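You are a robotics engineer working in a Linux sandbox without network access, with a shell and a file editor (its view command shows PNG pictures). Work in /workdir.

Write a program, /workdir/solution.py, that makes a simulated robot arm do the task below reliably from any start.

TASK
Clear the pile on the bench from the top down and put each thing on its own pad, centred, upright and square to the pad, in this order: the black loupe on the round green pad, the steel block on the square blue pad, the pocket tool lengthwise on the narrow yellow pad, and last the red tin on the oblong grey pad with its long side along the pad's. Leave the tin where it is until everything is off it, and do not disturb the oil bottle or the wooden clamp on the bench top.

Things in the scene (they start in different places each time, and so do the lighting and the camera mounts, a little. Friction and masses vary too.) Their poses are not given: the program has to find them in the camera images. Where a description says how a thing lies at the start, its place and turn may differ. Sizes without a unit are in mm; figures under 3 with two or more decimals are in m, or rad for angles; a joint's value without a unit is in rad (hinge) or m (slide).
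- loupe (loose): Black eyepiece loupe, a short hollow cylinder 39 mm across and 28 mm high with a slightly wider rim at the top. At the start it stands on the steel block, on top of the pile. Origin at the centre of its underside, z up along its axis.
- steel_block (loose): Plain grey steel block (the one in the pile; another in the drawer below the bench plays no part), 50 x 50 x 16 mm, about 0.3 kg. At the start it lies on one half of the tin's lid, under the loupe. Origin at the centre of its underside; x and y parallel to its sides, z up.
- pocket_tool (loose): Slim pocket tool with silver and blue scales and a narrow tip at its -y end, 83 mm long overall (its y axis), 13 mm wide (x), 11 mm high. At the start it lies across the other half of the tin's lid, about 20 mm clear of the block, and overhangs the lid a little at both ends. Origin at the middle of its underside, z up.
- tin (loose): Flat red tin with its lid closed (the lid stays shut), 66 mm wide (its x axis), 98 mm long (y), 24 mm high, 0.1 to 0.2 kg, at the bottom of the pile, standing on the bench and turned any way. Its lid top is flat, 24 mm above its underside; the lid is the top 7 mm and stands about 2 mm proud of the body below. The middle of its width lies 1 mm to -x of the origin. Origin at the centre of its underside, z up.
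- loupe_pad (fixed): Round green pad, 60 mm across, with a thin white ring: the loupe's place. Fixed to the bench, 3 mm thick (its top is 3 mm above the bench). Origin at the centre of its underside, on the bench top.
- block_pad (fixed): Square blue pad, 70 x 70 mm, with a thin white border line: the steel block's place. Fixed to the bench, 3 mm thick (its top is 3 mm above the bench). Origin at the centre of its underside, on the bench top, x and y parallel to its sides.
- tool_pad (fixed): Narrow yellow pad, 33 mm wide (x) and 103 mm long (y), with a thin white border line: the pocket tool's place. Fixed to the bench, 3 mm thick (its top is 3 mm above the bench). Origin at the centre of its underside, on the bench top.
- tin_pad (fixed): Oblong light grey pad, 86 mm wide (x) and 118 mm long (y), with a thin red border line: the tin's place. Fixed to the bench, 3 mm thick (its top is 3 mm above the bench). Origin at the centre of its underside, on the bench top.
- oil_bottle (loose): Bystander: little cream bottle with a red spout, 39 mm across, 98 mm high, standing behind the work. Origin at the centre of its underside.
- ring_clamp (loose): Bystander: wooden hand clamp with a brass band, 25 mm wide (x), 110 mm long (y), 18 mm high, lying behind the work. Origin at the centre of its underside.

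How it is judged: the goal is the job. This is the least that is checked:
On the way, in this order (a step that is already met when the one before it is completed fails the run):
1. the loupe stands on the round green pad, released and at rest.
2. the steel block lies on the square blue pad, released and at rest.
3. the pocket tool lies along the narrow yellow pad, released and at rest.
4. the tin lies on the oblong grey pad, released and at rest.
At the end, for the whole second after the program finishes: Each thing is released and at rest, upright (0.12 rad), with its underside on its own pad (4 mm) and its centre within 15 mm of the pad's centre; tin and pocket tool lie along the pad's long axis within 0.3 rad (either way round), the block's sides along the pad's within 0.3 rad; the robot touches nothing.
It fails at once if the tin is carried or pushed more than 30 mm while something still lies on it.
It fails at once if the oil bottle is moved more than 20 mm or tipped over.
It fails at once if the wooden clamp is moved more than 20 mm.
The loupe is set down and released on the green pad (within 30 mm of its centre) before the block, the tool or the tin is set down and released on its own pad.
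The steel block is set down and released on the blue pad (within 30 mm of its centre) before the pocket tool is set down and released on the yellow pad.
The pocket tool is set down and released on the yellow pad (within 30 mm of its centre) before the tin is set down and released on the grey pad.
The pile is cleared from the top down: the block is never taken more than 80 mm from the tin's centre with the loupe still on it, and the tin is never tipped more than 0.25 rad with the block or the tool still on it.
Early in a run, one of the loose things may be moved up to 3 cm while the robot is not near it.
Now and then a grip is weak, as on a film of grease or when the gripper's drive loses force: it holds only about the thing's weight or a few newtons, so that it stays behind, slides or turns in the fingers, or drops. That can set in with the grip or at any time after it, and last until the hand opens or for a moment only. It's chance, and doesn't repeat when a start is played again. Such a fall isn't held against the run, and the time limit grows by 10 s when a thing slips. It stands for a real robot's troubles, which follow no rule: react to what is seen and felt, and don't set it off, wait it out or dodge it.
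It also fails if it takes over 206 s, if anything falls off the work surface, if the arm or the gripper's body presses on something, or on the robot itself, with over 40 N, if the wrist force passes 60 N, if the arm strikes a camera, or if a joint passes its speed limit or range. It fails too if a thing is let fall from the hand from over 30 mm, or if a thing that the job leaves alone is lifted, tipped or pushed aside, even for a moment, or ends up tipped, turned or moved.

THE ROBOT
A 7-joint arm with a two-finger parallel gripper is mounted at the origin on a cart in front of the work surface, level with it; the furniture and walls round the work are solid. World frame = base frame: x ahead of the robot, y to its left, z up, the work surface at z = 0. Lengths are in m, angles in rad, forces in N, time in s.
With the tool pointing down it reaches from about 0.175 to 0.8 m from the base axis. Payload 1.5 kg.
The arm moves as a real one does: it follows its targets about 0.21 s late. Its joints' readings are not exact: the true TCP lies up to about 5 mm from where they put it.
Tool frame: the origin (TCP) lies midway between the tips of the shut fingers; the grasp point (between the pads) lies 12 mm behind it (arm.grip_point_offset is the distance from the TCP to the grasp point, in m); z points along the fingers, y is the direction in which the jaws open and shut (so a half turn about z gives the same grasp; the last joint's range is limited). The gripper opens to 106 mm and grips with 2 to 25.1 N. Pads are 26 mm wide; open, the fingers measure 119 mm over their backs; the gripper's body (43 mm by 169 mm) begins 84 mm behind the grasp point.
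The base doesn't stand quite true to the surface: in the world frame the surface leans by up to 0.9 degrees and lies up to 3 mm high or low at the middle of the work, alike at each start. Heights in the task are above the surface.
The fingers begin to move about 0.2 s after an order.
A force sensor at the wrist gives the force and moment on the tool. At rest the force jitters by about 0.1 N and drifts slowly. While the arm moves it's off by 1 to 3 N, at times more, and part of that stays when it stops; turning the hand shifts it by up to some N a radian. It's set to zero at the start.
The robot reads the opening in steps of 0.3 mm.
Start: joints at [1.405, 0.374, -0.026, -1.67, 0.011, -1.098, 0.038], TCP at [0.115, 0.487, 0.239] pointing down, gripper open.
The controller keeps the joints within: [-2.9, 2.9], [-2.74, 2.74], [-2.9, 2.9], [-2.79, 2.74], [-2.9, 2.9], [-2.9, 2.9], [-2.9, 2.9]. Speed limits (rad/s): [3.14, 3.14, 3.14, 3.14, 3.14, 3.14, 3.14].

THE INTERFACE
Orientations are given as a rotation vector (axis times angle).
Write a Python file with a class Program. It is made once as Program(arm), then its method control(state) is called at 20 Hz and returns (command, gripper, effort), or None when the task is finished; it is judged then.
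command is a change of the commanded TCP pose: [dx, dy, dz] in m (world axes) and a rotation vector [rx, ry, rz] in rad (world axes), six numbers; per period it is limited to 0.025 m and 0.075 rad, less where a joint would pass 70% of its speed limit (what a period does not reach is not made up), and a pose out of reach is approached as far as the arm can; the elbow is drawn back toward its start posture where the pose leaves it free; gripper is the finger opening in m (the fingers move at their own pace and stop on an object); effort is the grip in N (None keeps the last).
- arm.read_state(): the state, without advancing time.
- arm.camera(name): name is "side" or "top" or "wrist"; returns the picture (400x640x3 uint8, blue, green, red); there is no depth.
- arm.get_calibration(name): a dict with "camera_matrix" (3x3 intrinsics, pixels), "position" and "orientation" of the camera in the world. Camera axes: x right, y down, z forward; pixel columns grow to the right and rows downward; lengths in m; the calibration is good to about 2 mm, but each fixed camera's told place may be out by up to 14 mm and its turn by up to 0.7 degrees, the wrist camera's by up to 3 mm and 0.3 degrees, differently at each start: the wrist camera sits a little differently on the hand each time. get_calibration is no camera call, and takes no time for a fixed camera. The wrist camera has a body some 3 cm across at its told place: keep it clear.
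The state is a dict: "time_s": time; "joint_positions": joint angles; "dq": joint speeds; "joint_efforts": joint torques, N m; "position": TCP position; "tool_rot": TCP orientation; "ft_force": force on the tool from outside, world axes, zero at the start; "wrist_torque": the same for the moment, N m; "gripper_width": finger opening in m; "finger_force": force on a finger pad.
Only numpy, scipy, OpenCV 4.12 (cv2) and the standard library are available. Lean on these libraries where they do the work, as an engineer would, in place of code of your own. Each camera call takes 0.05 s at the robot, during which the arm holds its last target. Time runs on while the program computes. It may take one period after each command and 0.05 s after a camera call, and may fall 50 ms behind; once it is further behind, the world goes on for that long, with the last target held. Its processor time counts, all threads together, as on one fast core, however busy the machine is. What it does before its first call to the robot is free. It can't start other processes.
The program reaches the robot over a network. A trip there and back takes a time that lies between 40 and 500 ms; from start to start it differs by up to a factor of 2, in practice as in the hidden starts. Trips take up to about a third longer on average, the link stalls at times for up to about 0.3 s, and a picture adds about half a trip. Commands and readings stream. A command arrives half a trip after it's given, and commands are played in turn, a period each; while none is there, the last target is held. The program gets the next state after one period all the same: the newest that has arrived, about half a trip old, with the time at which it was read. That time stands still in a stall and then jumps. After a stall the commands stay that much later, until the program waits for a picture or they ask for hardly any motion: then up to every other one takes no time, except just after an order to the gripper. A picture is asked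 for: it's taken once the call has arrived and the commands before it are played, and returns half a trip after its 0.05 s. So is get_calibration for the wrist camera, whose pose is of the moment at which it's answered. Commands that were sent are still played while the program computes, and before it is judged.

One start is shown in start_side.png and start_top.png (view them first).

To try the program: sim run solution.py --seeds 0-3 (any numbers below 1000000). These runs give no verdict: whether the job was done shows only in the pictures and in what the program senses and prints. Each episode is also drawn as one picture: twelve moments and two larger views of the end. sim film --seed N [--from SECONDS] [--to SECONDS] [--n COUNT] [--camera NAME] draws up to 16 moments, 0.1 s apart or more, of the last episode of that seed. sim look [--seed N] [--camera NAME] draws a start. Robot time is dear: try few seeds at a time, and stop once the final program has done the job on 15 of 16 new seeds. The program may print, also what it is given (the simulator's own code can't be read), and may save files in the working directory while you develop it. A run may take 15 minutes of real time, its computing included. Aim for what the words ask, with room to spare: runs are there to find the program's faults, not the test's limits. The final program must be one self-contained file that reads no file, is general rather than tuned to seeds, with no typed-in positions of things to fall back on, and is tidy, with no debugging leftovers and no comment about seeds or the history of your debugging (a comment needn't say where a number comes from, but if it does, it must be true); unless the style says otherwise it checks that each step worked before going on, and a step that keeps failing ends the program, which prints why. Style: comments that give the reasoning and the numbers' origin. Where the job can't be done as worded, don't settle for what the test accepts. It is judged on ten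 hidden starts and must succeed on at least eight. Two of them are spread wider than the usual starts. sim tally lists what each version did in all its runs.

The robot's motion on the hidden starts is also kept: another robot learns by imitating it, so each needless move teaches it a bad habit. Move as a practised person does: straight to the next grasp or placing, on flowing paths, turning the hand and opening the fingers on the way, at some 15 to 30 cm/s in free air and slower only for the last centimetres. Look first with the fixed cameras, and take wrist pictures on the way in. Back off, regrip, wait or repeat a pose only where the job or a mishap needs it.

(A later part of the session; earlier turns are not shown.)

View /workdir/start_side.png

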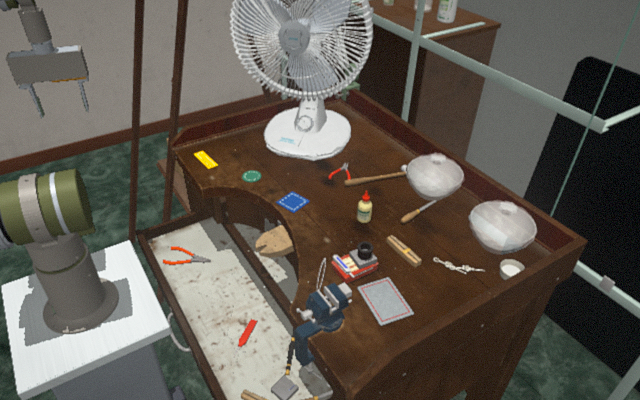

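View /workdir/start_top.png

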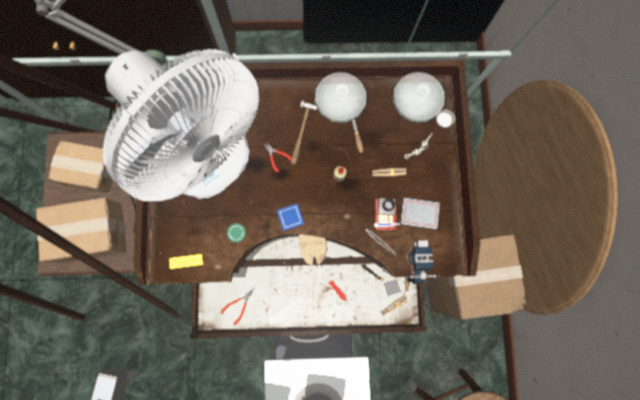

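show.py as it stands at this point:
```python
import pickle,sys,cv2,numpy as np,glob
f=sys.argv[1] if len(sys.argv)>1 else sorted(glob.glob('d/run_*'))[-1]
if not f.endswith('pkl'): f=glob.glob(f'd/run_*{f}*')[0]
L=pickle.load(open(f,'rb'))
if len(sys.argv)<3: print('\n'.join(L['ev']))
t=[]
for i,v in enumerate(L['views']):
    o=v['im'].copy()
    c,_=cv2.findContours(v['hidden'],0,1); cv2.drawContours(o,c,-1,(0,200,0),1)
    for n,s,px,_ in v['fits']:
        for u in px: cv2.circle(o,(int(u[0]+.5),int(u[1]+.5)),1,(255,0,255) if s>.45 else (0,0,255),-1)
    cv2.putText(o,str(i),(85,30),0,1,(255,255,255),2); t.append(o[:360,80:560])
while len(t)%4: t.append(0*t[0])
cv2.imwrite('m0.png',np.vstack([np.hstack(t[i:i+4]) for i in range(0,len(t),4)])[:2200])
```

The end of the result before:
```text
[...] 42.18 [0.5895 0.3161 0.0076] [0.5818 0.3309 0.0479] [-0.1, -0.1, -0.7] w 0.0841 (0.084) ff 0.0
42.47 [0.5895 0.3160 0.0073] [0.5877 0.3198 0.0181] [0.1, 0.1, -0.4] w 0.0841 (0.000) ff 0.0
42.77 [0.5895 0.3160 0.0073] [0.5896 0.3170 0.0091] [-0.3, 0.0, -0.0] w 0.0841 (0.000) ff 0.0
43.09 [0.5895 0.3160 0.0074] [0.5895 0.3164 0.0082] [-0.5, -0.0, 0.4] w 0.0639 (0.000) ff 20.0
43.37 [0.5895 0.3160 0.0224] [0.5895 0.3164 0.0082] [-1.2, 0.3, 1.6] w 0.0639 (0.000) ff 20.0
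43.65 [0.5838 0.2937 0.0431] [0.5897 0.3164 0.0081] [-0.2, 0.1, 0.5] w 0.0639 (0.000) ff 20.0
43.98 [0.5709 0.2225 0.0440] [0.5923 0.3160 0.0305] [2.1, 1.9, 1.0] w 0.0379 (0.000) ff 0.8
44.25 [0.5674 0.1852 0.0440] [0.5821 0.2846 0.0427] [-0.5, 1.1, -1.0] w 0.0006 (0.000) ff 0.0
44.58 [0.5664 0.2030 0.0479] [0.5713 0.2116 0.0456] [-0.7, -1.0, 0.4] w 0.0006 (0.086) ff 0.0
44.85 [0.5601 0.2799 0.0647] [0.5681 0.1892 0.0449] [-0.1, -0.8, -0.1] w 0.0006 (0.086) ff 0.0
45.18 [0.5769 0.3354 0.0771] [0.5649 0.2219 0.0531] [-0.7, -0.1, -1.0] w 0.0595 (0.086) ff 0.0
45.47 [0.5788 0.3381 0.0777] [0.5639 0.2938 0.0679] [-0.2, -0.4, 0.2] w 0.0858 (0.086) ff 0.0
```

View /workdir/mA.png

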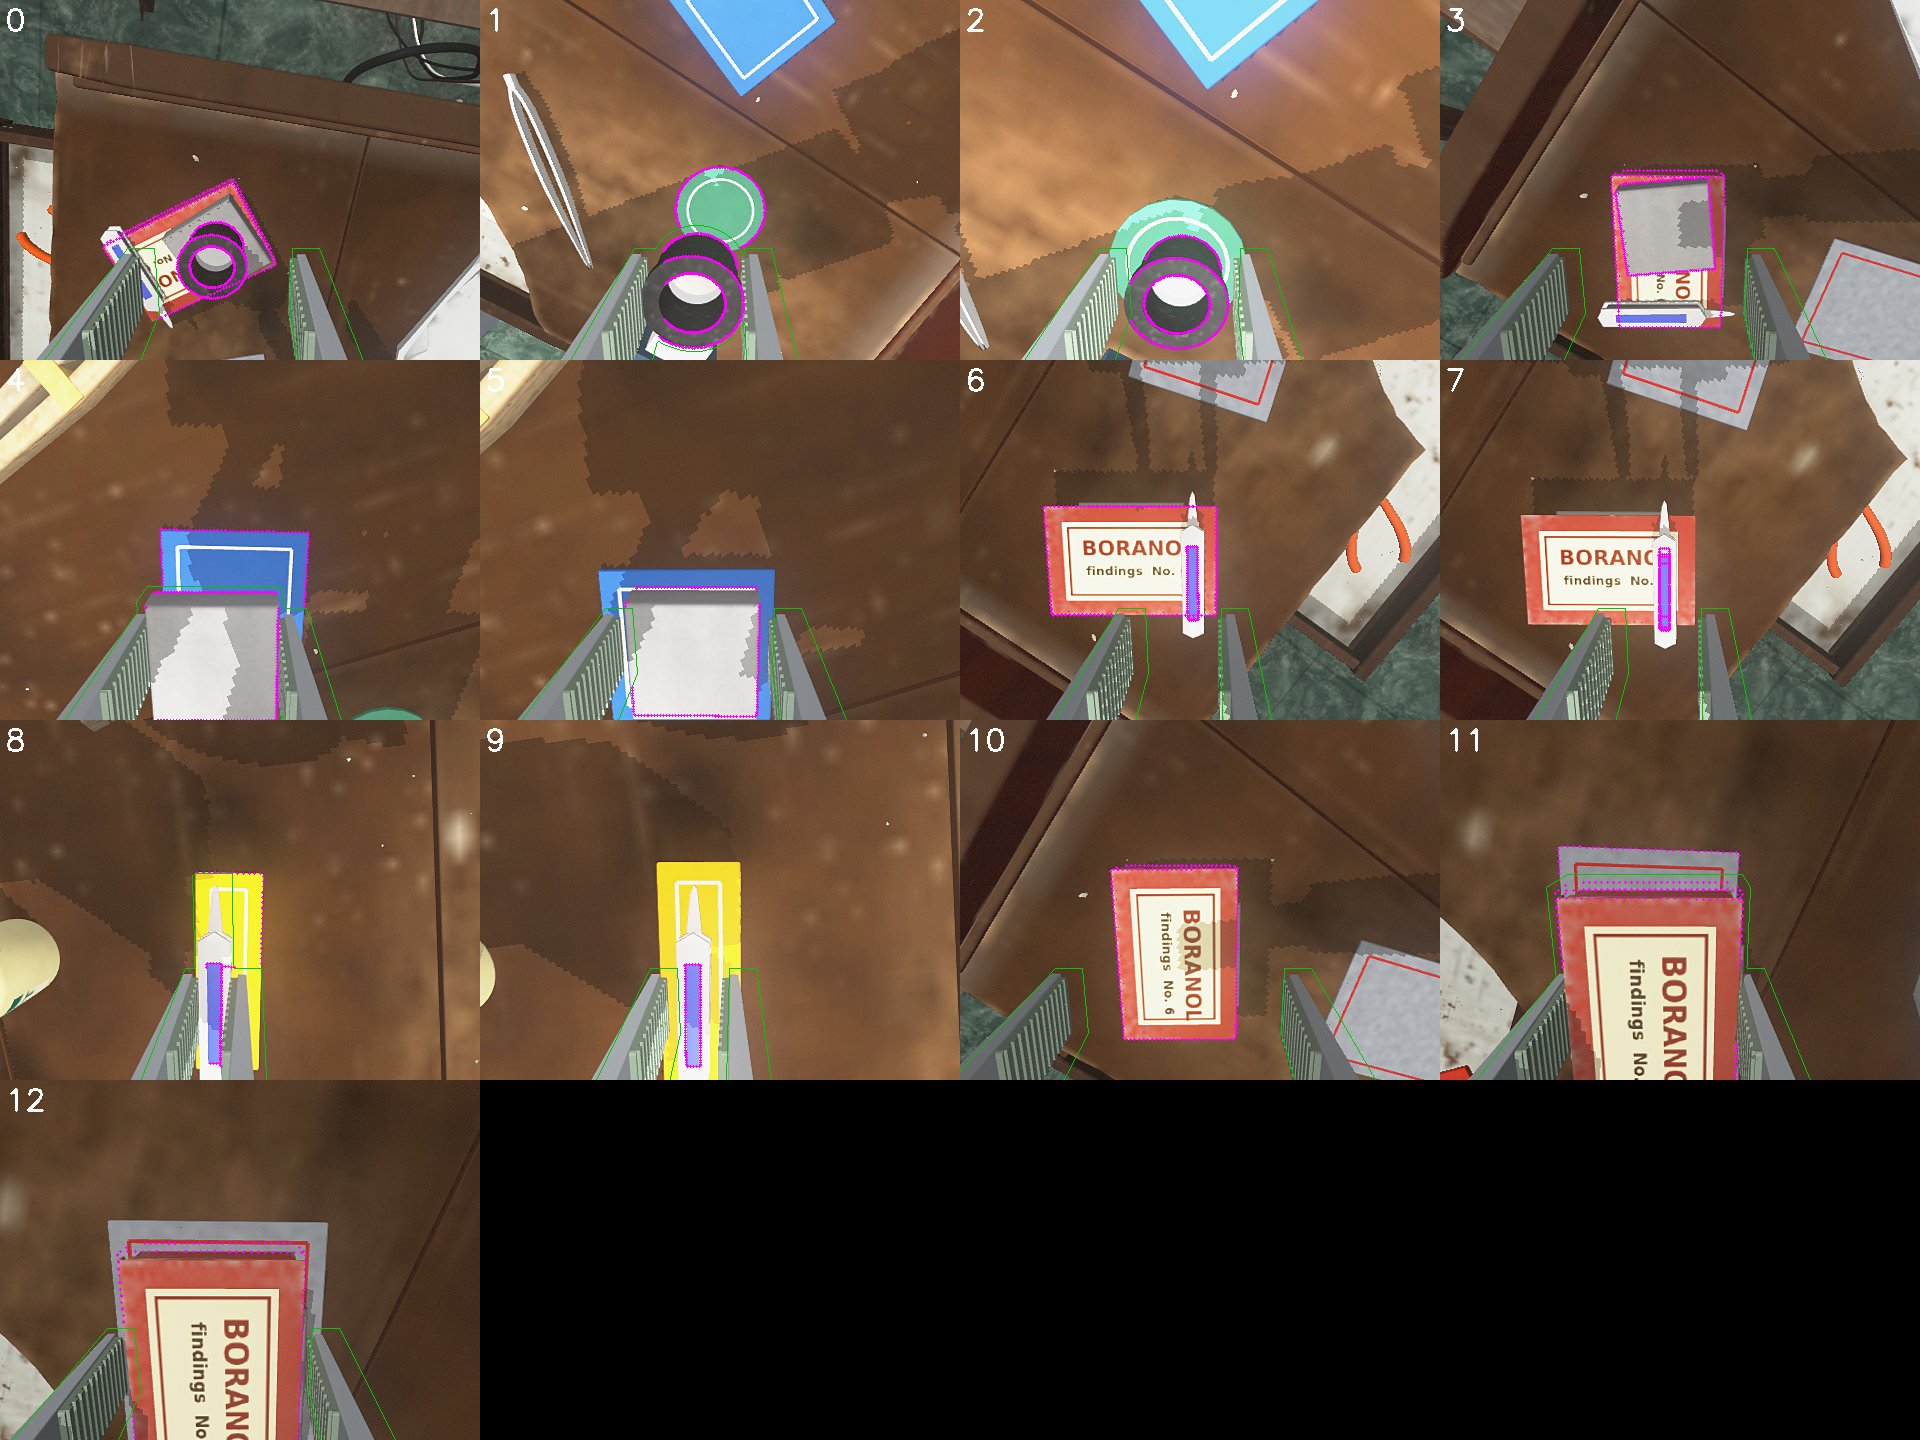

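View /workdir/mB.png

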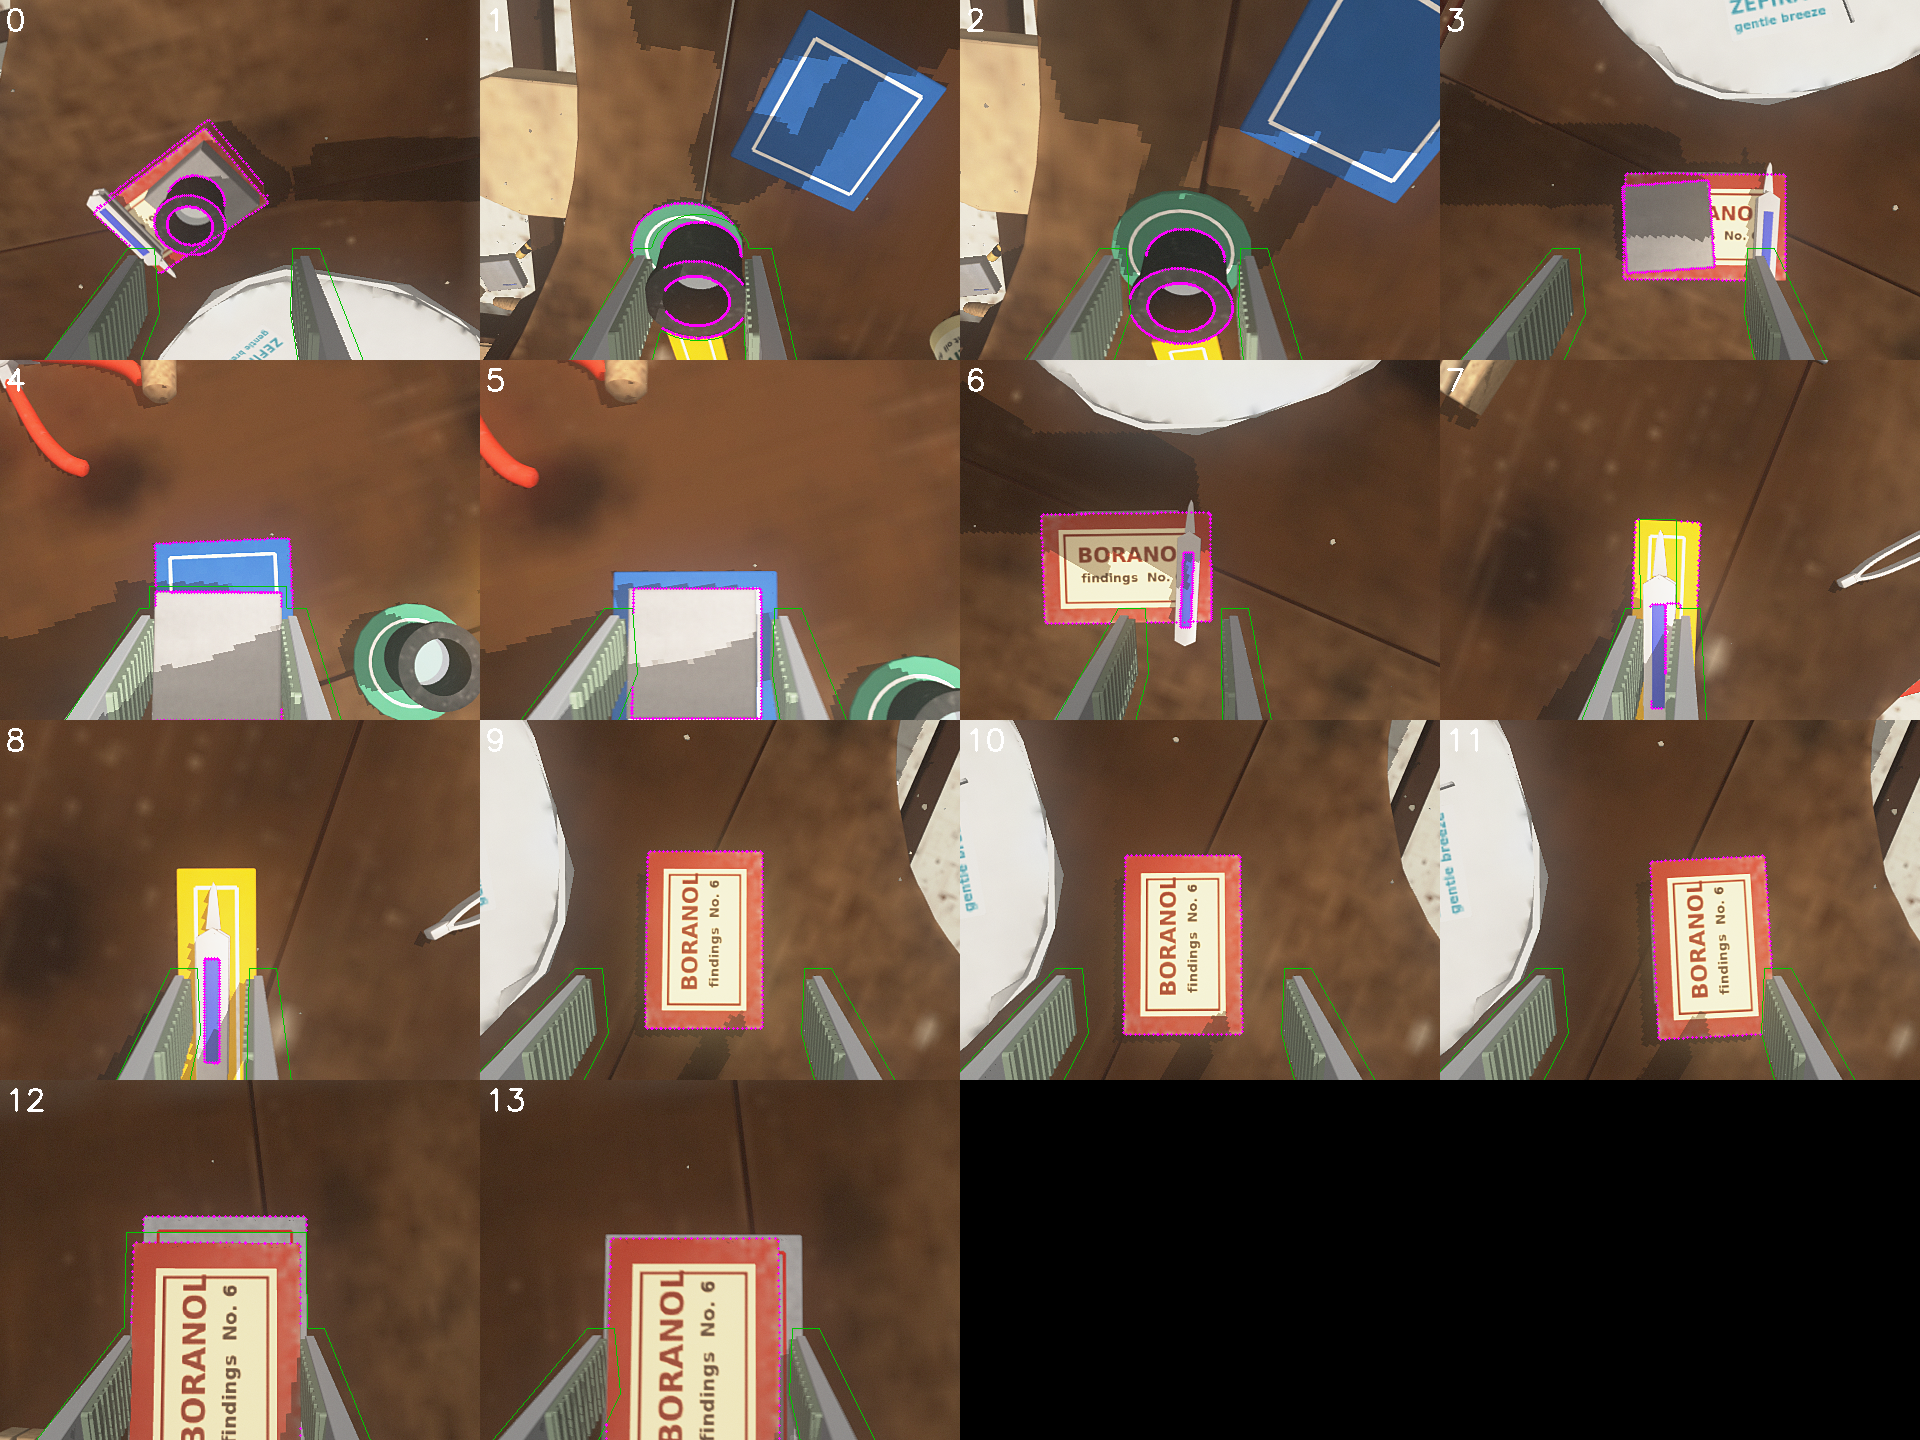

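```bash
cd /workdir && python3 show.py 4604 | cut -c1-170 | awk '$1>2 && $1<22'; python3 show.py 4606 x; cp m0.png mB.png
```

View /workdir/pics/film_29_32.png

View /workdir/pics/film_29_104.png

```text
3.19 PICTURE 0 3.6583 target-pose [-0.0014 -0.0031 -0.0056  0.0011  0.0146  0.0004] w 0.0601 F [-0.3  0.5 -0.3] ff 0.0
3.19   match tin 0.36 (0.5730,0.3360,0.0000,0.377) -> (0.5710,0.3220,0.0000,0.377) 168ms
3.19   fit tin 0.70 (0.5697,0.3218,-0.0007,0.415) 154ms
3.19   match loupe 0.72 (0.5604,0.3428,0.0393,0.038) -> (0.5604,0.3328,0.0393,0.038) 12ms
3.19   fit loupe 0.91 (0.5618,0.3308,0.0393,0.044) 32ms
3.19   fit loupe 0.31 (0.5631,0.3386,0.0393,0.080) 36ms
3.19 plan_transfer loupe [0.562 0.331 0.051 2.908 0.12  0.   ] [0.609 0.174 0.015 2.515 0.12  0.   ] fan [0.042 0.066] 72ms
3.19 plan_transfer loupe [0.562 0.331 0.051 2.908 0.12  0.   ] [0.609 0.174 0.015 2.515 0.12  0.   ] fan [0.042 0.066] 68ms
3.19 widest_opening 0.058 4ms
5.57 plan_route zmax 0.079 mid [0.584 0.253 0.064] end [0.606 0.176 0.05 ] fan 0.032 18ms
7.17 PICTURE 1 7.6083 target-pose [ 0.0004 -0.0019 -0.0002 -0.0043  0.0004  0.0009] w 0.0376 F [ 0.3 -0.1 -0.9] ff 15.0
7.17   match loupe 0.54 (0.6048,0.1782,0.0377,-0.345) -> (0.6028,0.1802,0.0377,-0.345) 20ms
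7.17   fit loupe 0.99 (0.6028,0.1786,0.0377,-0.337) 32ms
7.17   fit loupe 1.00 (0.6028,0.1786,0.0377,-0.338) 32ms
7.17   match green pad 0.31 (0.6090,0.1740,0.0000,0.000) -> (0.6050,0.1520,0.0000,0.000) 8ms
7.17   fit green pad 1.00 (0.6056,0.1508,-0.0017,0.007) 32ms
7.17   fit green pad 1.00 (0.6055,0.1510,-0.0012,-0.028) 24ms
7.17 sidestep [0. 0.] 8ms
8.92 widest_opening 0.050 3ms
9.21 PICTURE 2 9.575 target-pose [-0.0008  0.0021  0.0007  0.0035 -0.0007 -0.0002] w 0.0497 F [ 0.2 -0.  -0.5] ff 0.0
9.21   match loupe 0.62 (0.6055,0.1510,0.0018,-0.345) -> (0.6095,0.1490,0.0018,-0.345) 16ms
9.21   fit loupe 0.97 (0.6090,0.1494,0.0018,-0.341) 52ms
9.21   fit loupe 0.96 (0.6090,0.1494,0.0018,-0.342) 40ms
9.21 plan_transfer steel block [0.561 0.342 0.03  1.986 0.36  0.   ] [0.582 0.042 0.008 1.683 0.36  0.   ] fan [0.032 0.102] 80ms
9.21 plan_route zmax 0.100 mid [0.559 0.253 0.074] end [0.55  0.366 0.1  ] fan 0.019 16ms
11.38 PICTURE 3 11.9417 target-pose [-0.0004  0.002  -0.0001  0.0029  0.0002  0.0011] w 0.0719 F [-0.3 -0.3 -0.1] ff 0.0
11.38   match tin 0.44 (0.5697,0.3218,-0.0007,0.415) -> (0.5677,0.3258,-0.0007,0.415) 68ms
11.38   fit tin 0.56 (0.5665,0.3289,0.0010,0.416) 40ms
11.38   fit tin 0.68 (0.5717,0.3167,0.0006,0.415) 32ms
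11.38   match steel block 0.77 (0.5624,0.3378,0.0246,0.415) -> (0.5604,0.3438,0.0246,0.303) 56ms
11.38   fit steel block 0.82 (0.5612,0.3391,0.0246,0.300) 24ms
11.38   fit steel block 0.91 (0.5612,0.3388,0.0246,0.304) 20ms
11.38 plan_transfer steel block [ 0.563  0.339  0.031  0.304 -0.36   0.   ] [ 0.583  0.043  0.008  0.112 -0.36   0.   ] fan [0.045 0.215] 48ms
11.38 plan_transfer steel block [ 0.563  0.339  0.031  0.304 -0.36   0.   ] [ 0.583  0.043  0.008  0.112 -0.36   0.   ] fan [0.045 0.215] 48ms
11.38 plan_route zmax 0.101 mid [0.532 0.352 0.101] end [0.537 0.331 0.101] fan -0.013 11ms
14.22 PICTURE 4 14.6167 target-pose [-0.0006 -0.0007 -0.0004 -0.0011 -0.0018 -0.0005] w 0.0719 F [-0.5 -0.  -0.3] ff 0.0
14.22   match tin 0.31 (0.5717,0.3167,0.0006,0.415) -> (0.5737,0.3147,0.0006,0.415) 88ms
14.22   fit tin 0.87 (0.5734,0.3163,0.0002,0.415) 36ms
14.22   fit tin 0.85 (0.5734,0.3164,0.0006,0.414) 36ms
14.22   match steel block 0.83 (0.5630,0.3384,0.0242,0.304) -> (0.5630,0.3384,0.0242,0.304) 84ms
14.22   fit steel block 0.89 (0.5634,0.3371,0.0242,0.312) 32ms
14.22   fit steel block 0.89 (0.5634,0.3371,0.0242,0.312) 28ms
14.22 plan_transfer steel block [ 0.565  0.337  0.031  0.312 -0.36   0.   ] [ 0.583  0.043  0.008  0.112 -0.36   0.   ] fan [0.044 0.215] 76ms
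14.22 plan_transfer steel block [ 0.565  0.337  0.031  0.312 -0.36   0.   ] [ 0.583  0.043  0.008  0.112 -0.36   0.   ] fan [0.044 0.215] 76ms
14.22 widest_opening 0.070 4ms
16.48 plan_route zmax 0.056 mid [0.567 0.19  0.051] end [0.57  0.042 0.043] fan 0.034 19ms
18.58 PICTURE 5 19.0417 target-pose [ 0.0001 -0.0004  0.0001  0.0004  0.0012  0.0004] w 0.0497 F [-0.3  0.2 -2.8] ff 22.0
18.58   match steel block 0.72 (0.5679,0.0422,0.0369,0.113) -> (0.5679,0.0422,0.0369,0.113) 8ms
18.58   fit steel block 0.83 (0.5684,0.0427,0.0369,0.101) 28ms
18.58   fit steel block 0.83 (0.5684,0.0427,0.0369,0.101) 28ms
18.58   match blue pad 0.36 (0.5815,0.0430,-0.0013,0.112) -> (0.5855,0.0430,-0.0013,0.112) 24ms
18.58   fit blue pad 1.00 (0.5846,0.0435,-0.0002,0.112) 32ms
18.58   fit blue pad 1.00 (0.5845,0.0435,0.0001,0.112) 32ms
18.58   fit blue pad 1.00 (0.5847,0.0435,-0.0008,0.113) 24ms
18.58 sidestep [0. 0.] 8ms
20.18 widest_opening 0.062 0ms
20.49 PICTURE 6 21.05 target-pose [-0.0002  0.0007  0.0005  0.002  -0.     -0.0007] w 0.0619 F [-0.5  0.1  0.1] ff 0.0
20.49   match steel block 0.79 (0.5847,0.0435,0.0022,0.113) -> (0.5867,0.0435,0.0022,0.113) 36ms
20.49   fit steel block 0.77 (0.5882,0.0421,0.0022,0.112) 32ms
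20.49   fit steel block 0.77 (0.5882,0.0421,0.0022,0.111) 36ms
20.49 plan_transfer pocket tool [ 0.58   0.283  0.029  0.415 -0.24   0.   ] [ 0.525 -0.329  0.007 -1.45  -0.24   0.   ] fan [0.037 0.409] 72ms
20.49 plan_route zmax 0.099 mid [0.575 0.16  0.068] end [0.565 0.276 0.099] fan 0.032 16ms
```

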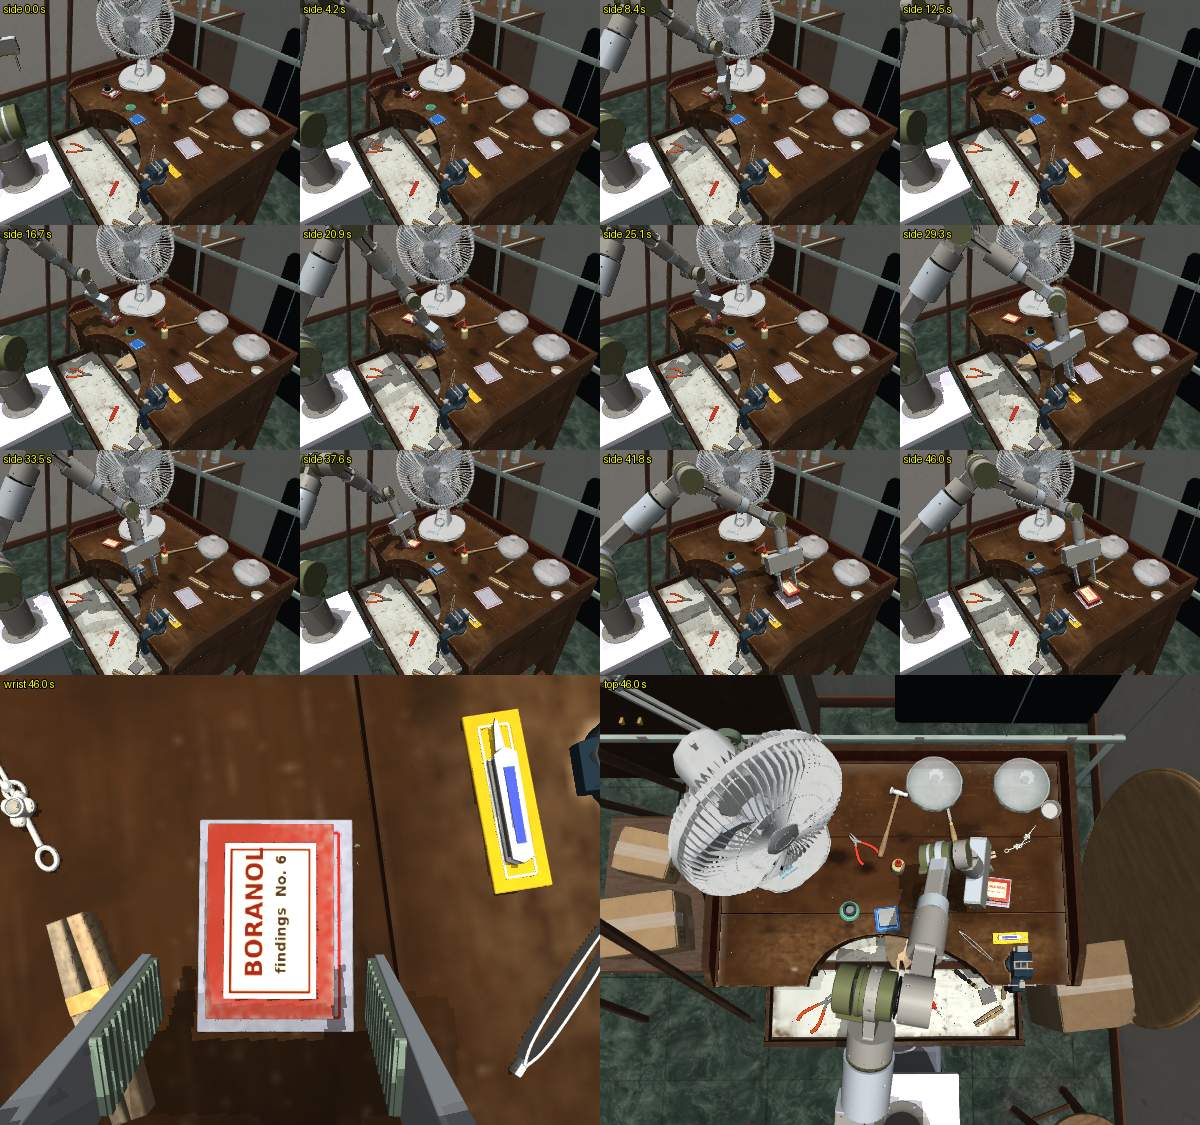

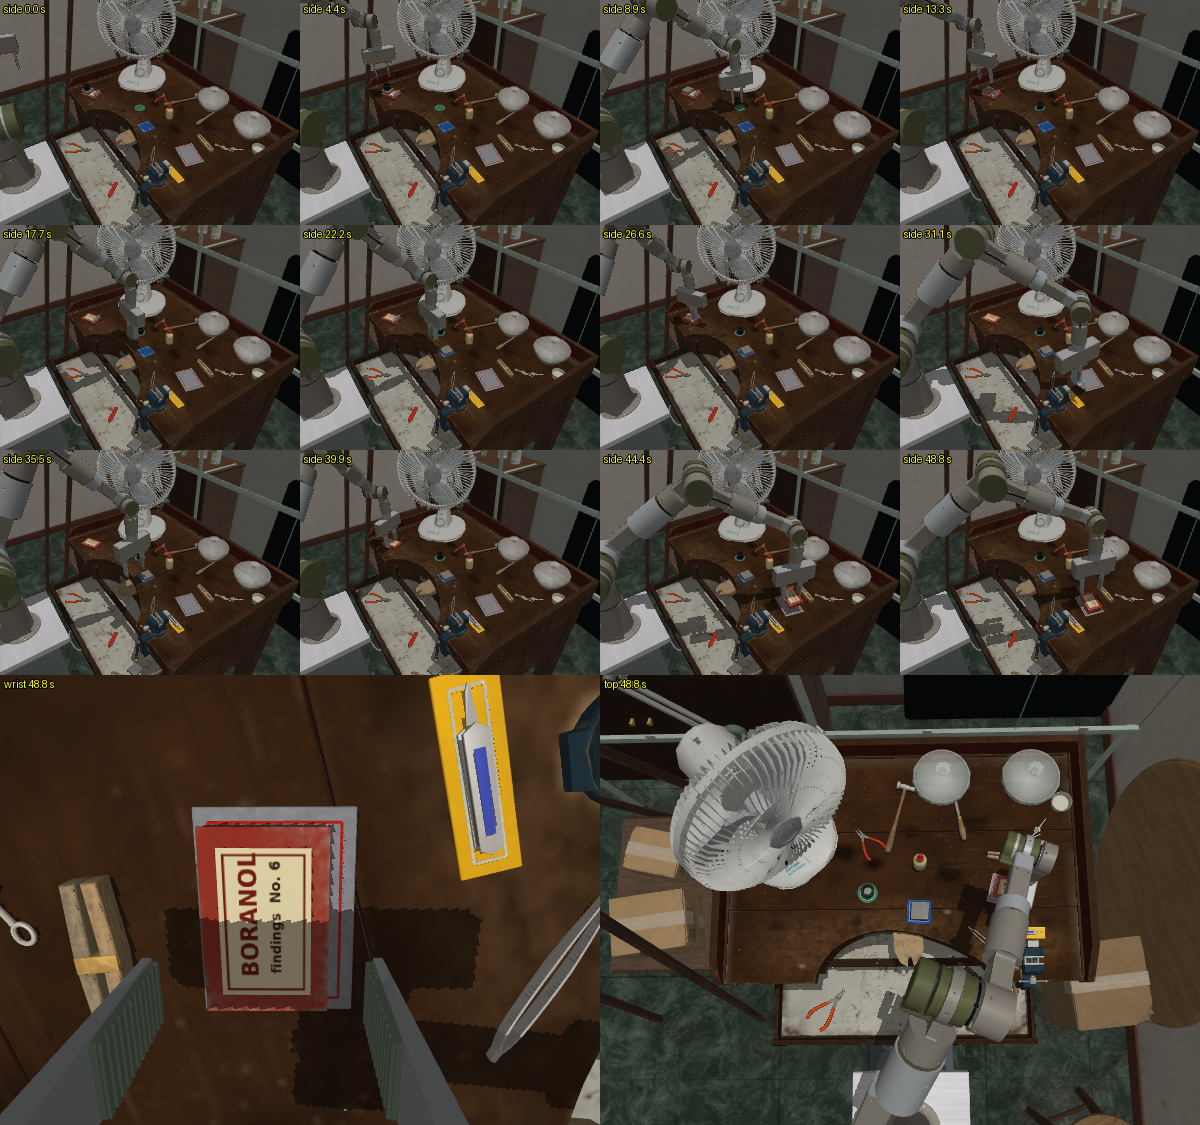

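```bash
cd /workdir && python3 show.py 4606 | cut -c1-170 | awk '$1>38'; cat t_plan.py; python3 t_plan.py > tp_old.txt; tail -25 tp_old.txt
```

```text
39.37 plan_route zmax 0.047 mid [0.567 0.045 0.045] end [ 0.652 -0.291  0.047] fan 0.059 11ms
43.17 PICTURE 10 43.875 target-pose [ 0.0002 -0.0016  0.0002 -0.0011 -0.0006  0.0003] w 0.0636 F [-0.3  0.2 -1.5] ff 20.0
43.17   match tin 0.58 (0.6520,-0.2900,0.0374,-0.267) -> (0.6540,-0.2940,0.0374,-0.267) 12ms
43.17   fit tin 0.44 (0.6518,-0.2989,0.0374,-0.271) 16ms
43.17   fit tin 0.72 (0.6533,-0.2925,0.0373,-0.262) 16ms
43.17   match grey pad 0.20 (0.6523,-0.2910,-0.0004,-0.268) -> (0.6503,-0.2910,-0.0004,-0.268) 16ms
43.17   fit grey pad 1.00 (0.6505,-0.2896,-0.0013,-0.269) 16ms
43.17   fit grey pad 1.00 (0.6505,-0.2895,-0.0015,-0.268) 16ms
43.17   fit grey pad 1.00 (0.6506,-0.2896,-0.0009,-0.270) 16ms
43.17 sidestep [0. 0.] 4ms
45.20 widest_opening 0.076 0ms
45.51 PICTURE 11 46.1417 target-pose [-0.      0.0012  0.0008  0.0012  0.0004 -0.0002] w 0.0761 F [-0.1 -0.  -0.1] ff 0.0
45.51   match tin 0.61 (0.6506,-0.2896,0.0021,-0.270) -> (0.6546,-0.2916,0.0021,-0.270) 56ms
45.51   fit tin 0.93 (0.6535,-0.2918,0.0021,-0.270) 40ms
45.51   fit tin 0.96 (0.6535,-0.2918,0.0021,-0.269) 40ms
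from solution import *
np.set_printoptions(precision=3,suppress=True,linewidth=200)
res=np.load('d/tops.npy')
class V:
    def __init__(s,r): s.r=iter(r)
    def match(s,*a,**k): r=next(s.r); return 1,Pose(r[1:3],0.,r[3])
import collections; C=collections.Counter(); im=np.full((1000,2000,3),255,'u1')
for seed,r in enumerate(res):
    sc=Scene(V(r)); now=np.array([.115,.487,.239,1.338,0,0])
    for job in JOBS:
        g,rel=plan_transfer(sc,job,now); C[abs(g[4])]+=1
        r1=plan_route(sc,now,above(g,LOOK_HEIGHT),job.width/2+.018)
        r2=plan_route(sc,g,above(rel,CARRY_HEIGHT),max(job.thing.radius+job.grip_y,job.width/2+.007),job)
        sh=sidestep(sc,job,rel); rel[:2]+=sh
        balls=lambda o:np.vstack([finger_balls(o),PALM,UPPER_HAND[:1]])
        cg=sc.clearance(g[None],balls(widest_opening(sc,job,g,.01)),beside(sc,job,g[2]-job.tip_height))[0]
        cr=sc.clearance(rel[None],balls(widest_opening(sc,job,rel,.006)),beside(sc,job,rel[2]-job.tip_height))[0]
        fan=[fan_clearance(x).min() for x in (r1,g[None],r2,rel[None])]
        q7=max(np.abs(np.arctan2(x[:,1],x[:,0])-x[:,3]).max() for x in (r1,r2))
        if min(fan)<.012 or min(cg,cr)<.003 or sh.any() or q7>2.6: print(seed,job.thing.name,'pitch',g[4],'fan',np.array(fan),'gap',np.array([cg,cr]),sh,'q7',q7.round(2),g[:2],rel[:2],'z',r2[-1,2].round(3))
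        if seed<40: cv2.polylines(im,[np.c_[(.5-r2[:,1])*2000,(.85-r2[:,0])*2000].astype('i4')],0,(255,0,0) if r2[:,2].max()<.09 else (0,0,255))
        sc.poses[job.thing]=Pose(sc.poses[job.pad].xy,.003,sc.poses[job.pad].yaw); now=rel
print(C)
cv2.ellipse(im,(1000,900),(530,270),0,180,360,(0,0,0),2)
for o,h in FURNITURE: cv2.polylines(im,[np.c_[(.5-o[:,1])*2000,(.85-o[:,0])*2000].astype('i4')],1,(0,120,0),2)
cv2.imwrite('m0.png',im[::1])
32 pocket tool pitch -0.24 fan [0.033 0.038 0.029 0.405] gap [0.082 0.004] [0.006 0.   ] q7 0.9 [0.579 0.285] [ 0.532 -0.33 ] z 0.109
32 tin pitch -0.36 fan [0.006 0.023 0.018 0.24 ] gap [0.044 0.078] [0. 0.] q7 1.74 [0.574 0.317] [ 0.666 -0.265] z 0.047
77 tin pitch -0.36 fan [0.005 0.015 0.01  0.31 ] gap [0.036 0.042] [0. 0.] q7 1.73 [0.583 0.314] [ 0.63  -0.328] z 0.047
102 tin pitch 0.0 fan [0.021 0.328 0.332 0.46 ] gap [0.098 0.003] [0.009 0.   ] q7 2.02 [ 0.645 -0.249] [ 0.552 -0.348] z 0.115
Counter({np.float64(0.0): 370, np.float64(0.12): 44, np.float64(0.24): 44, np.float64(0.36): 22})
```

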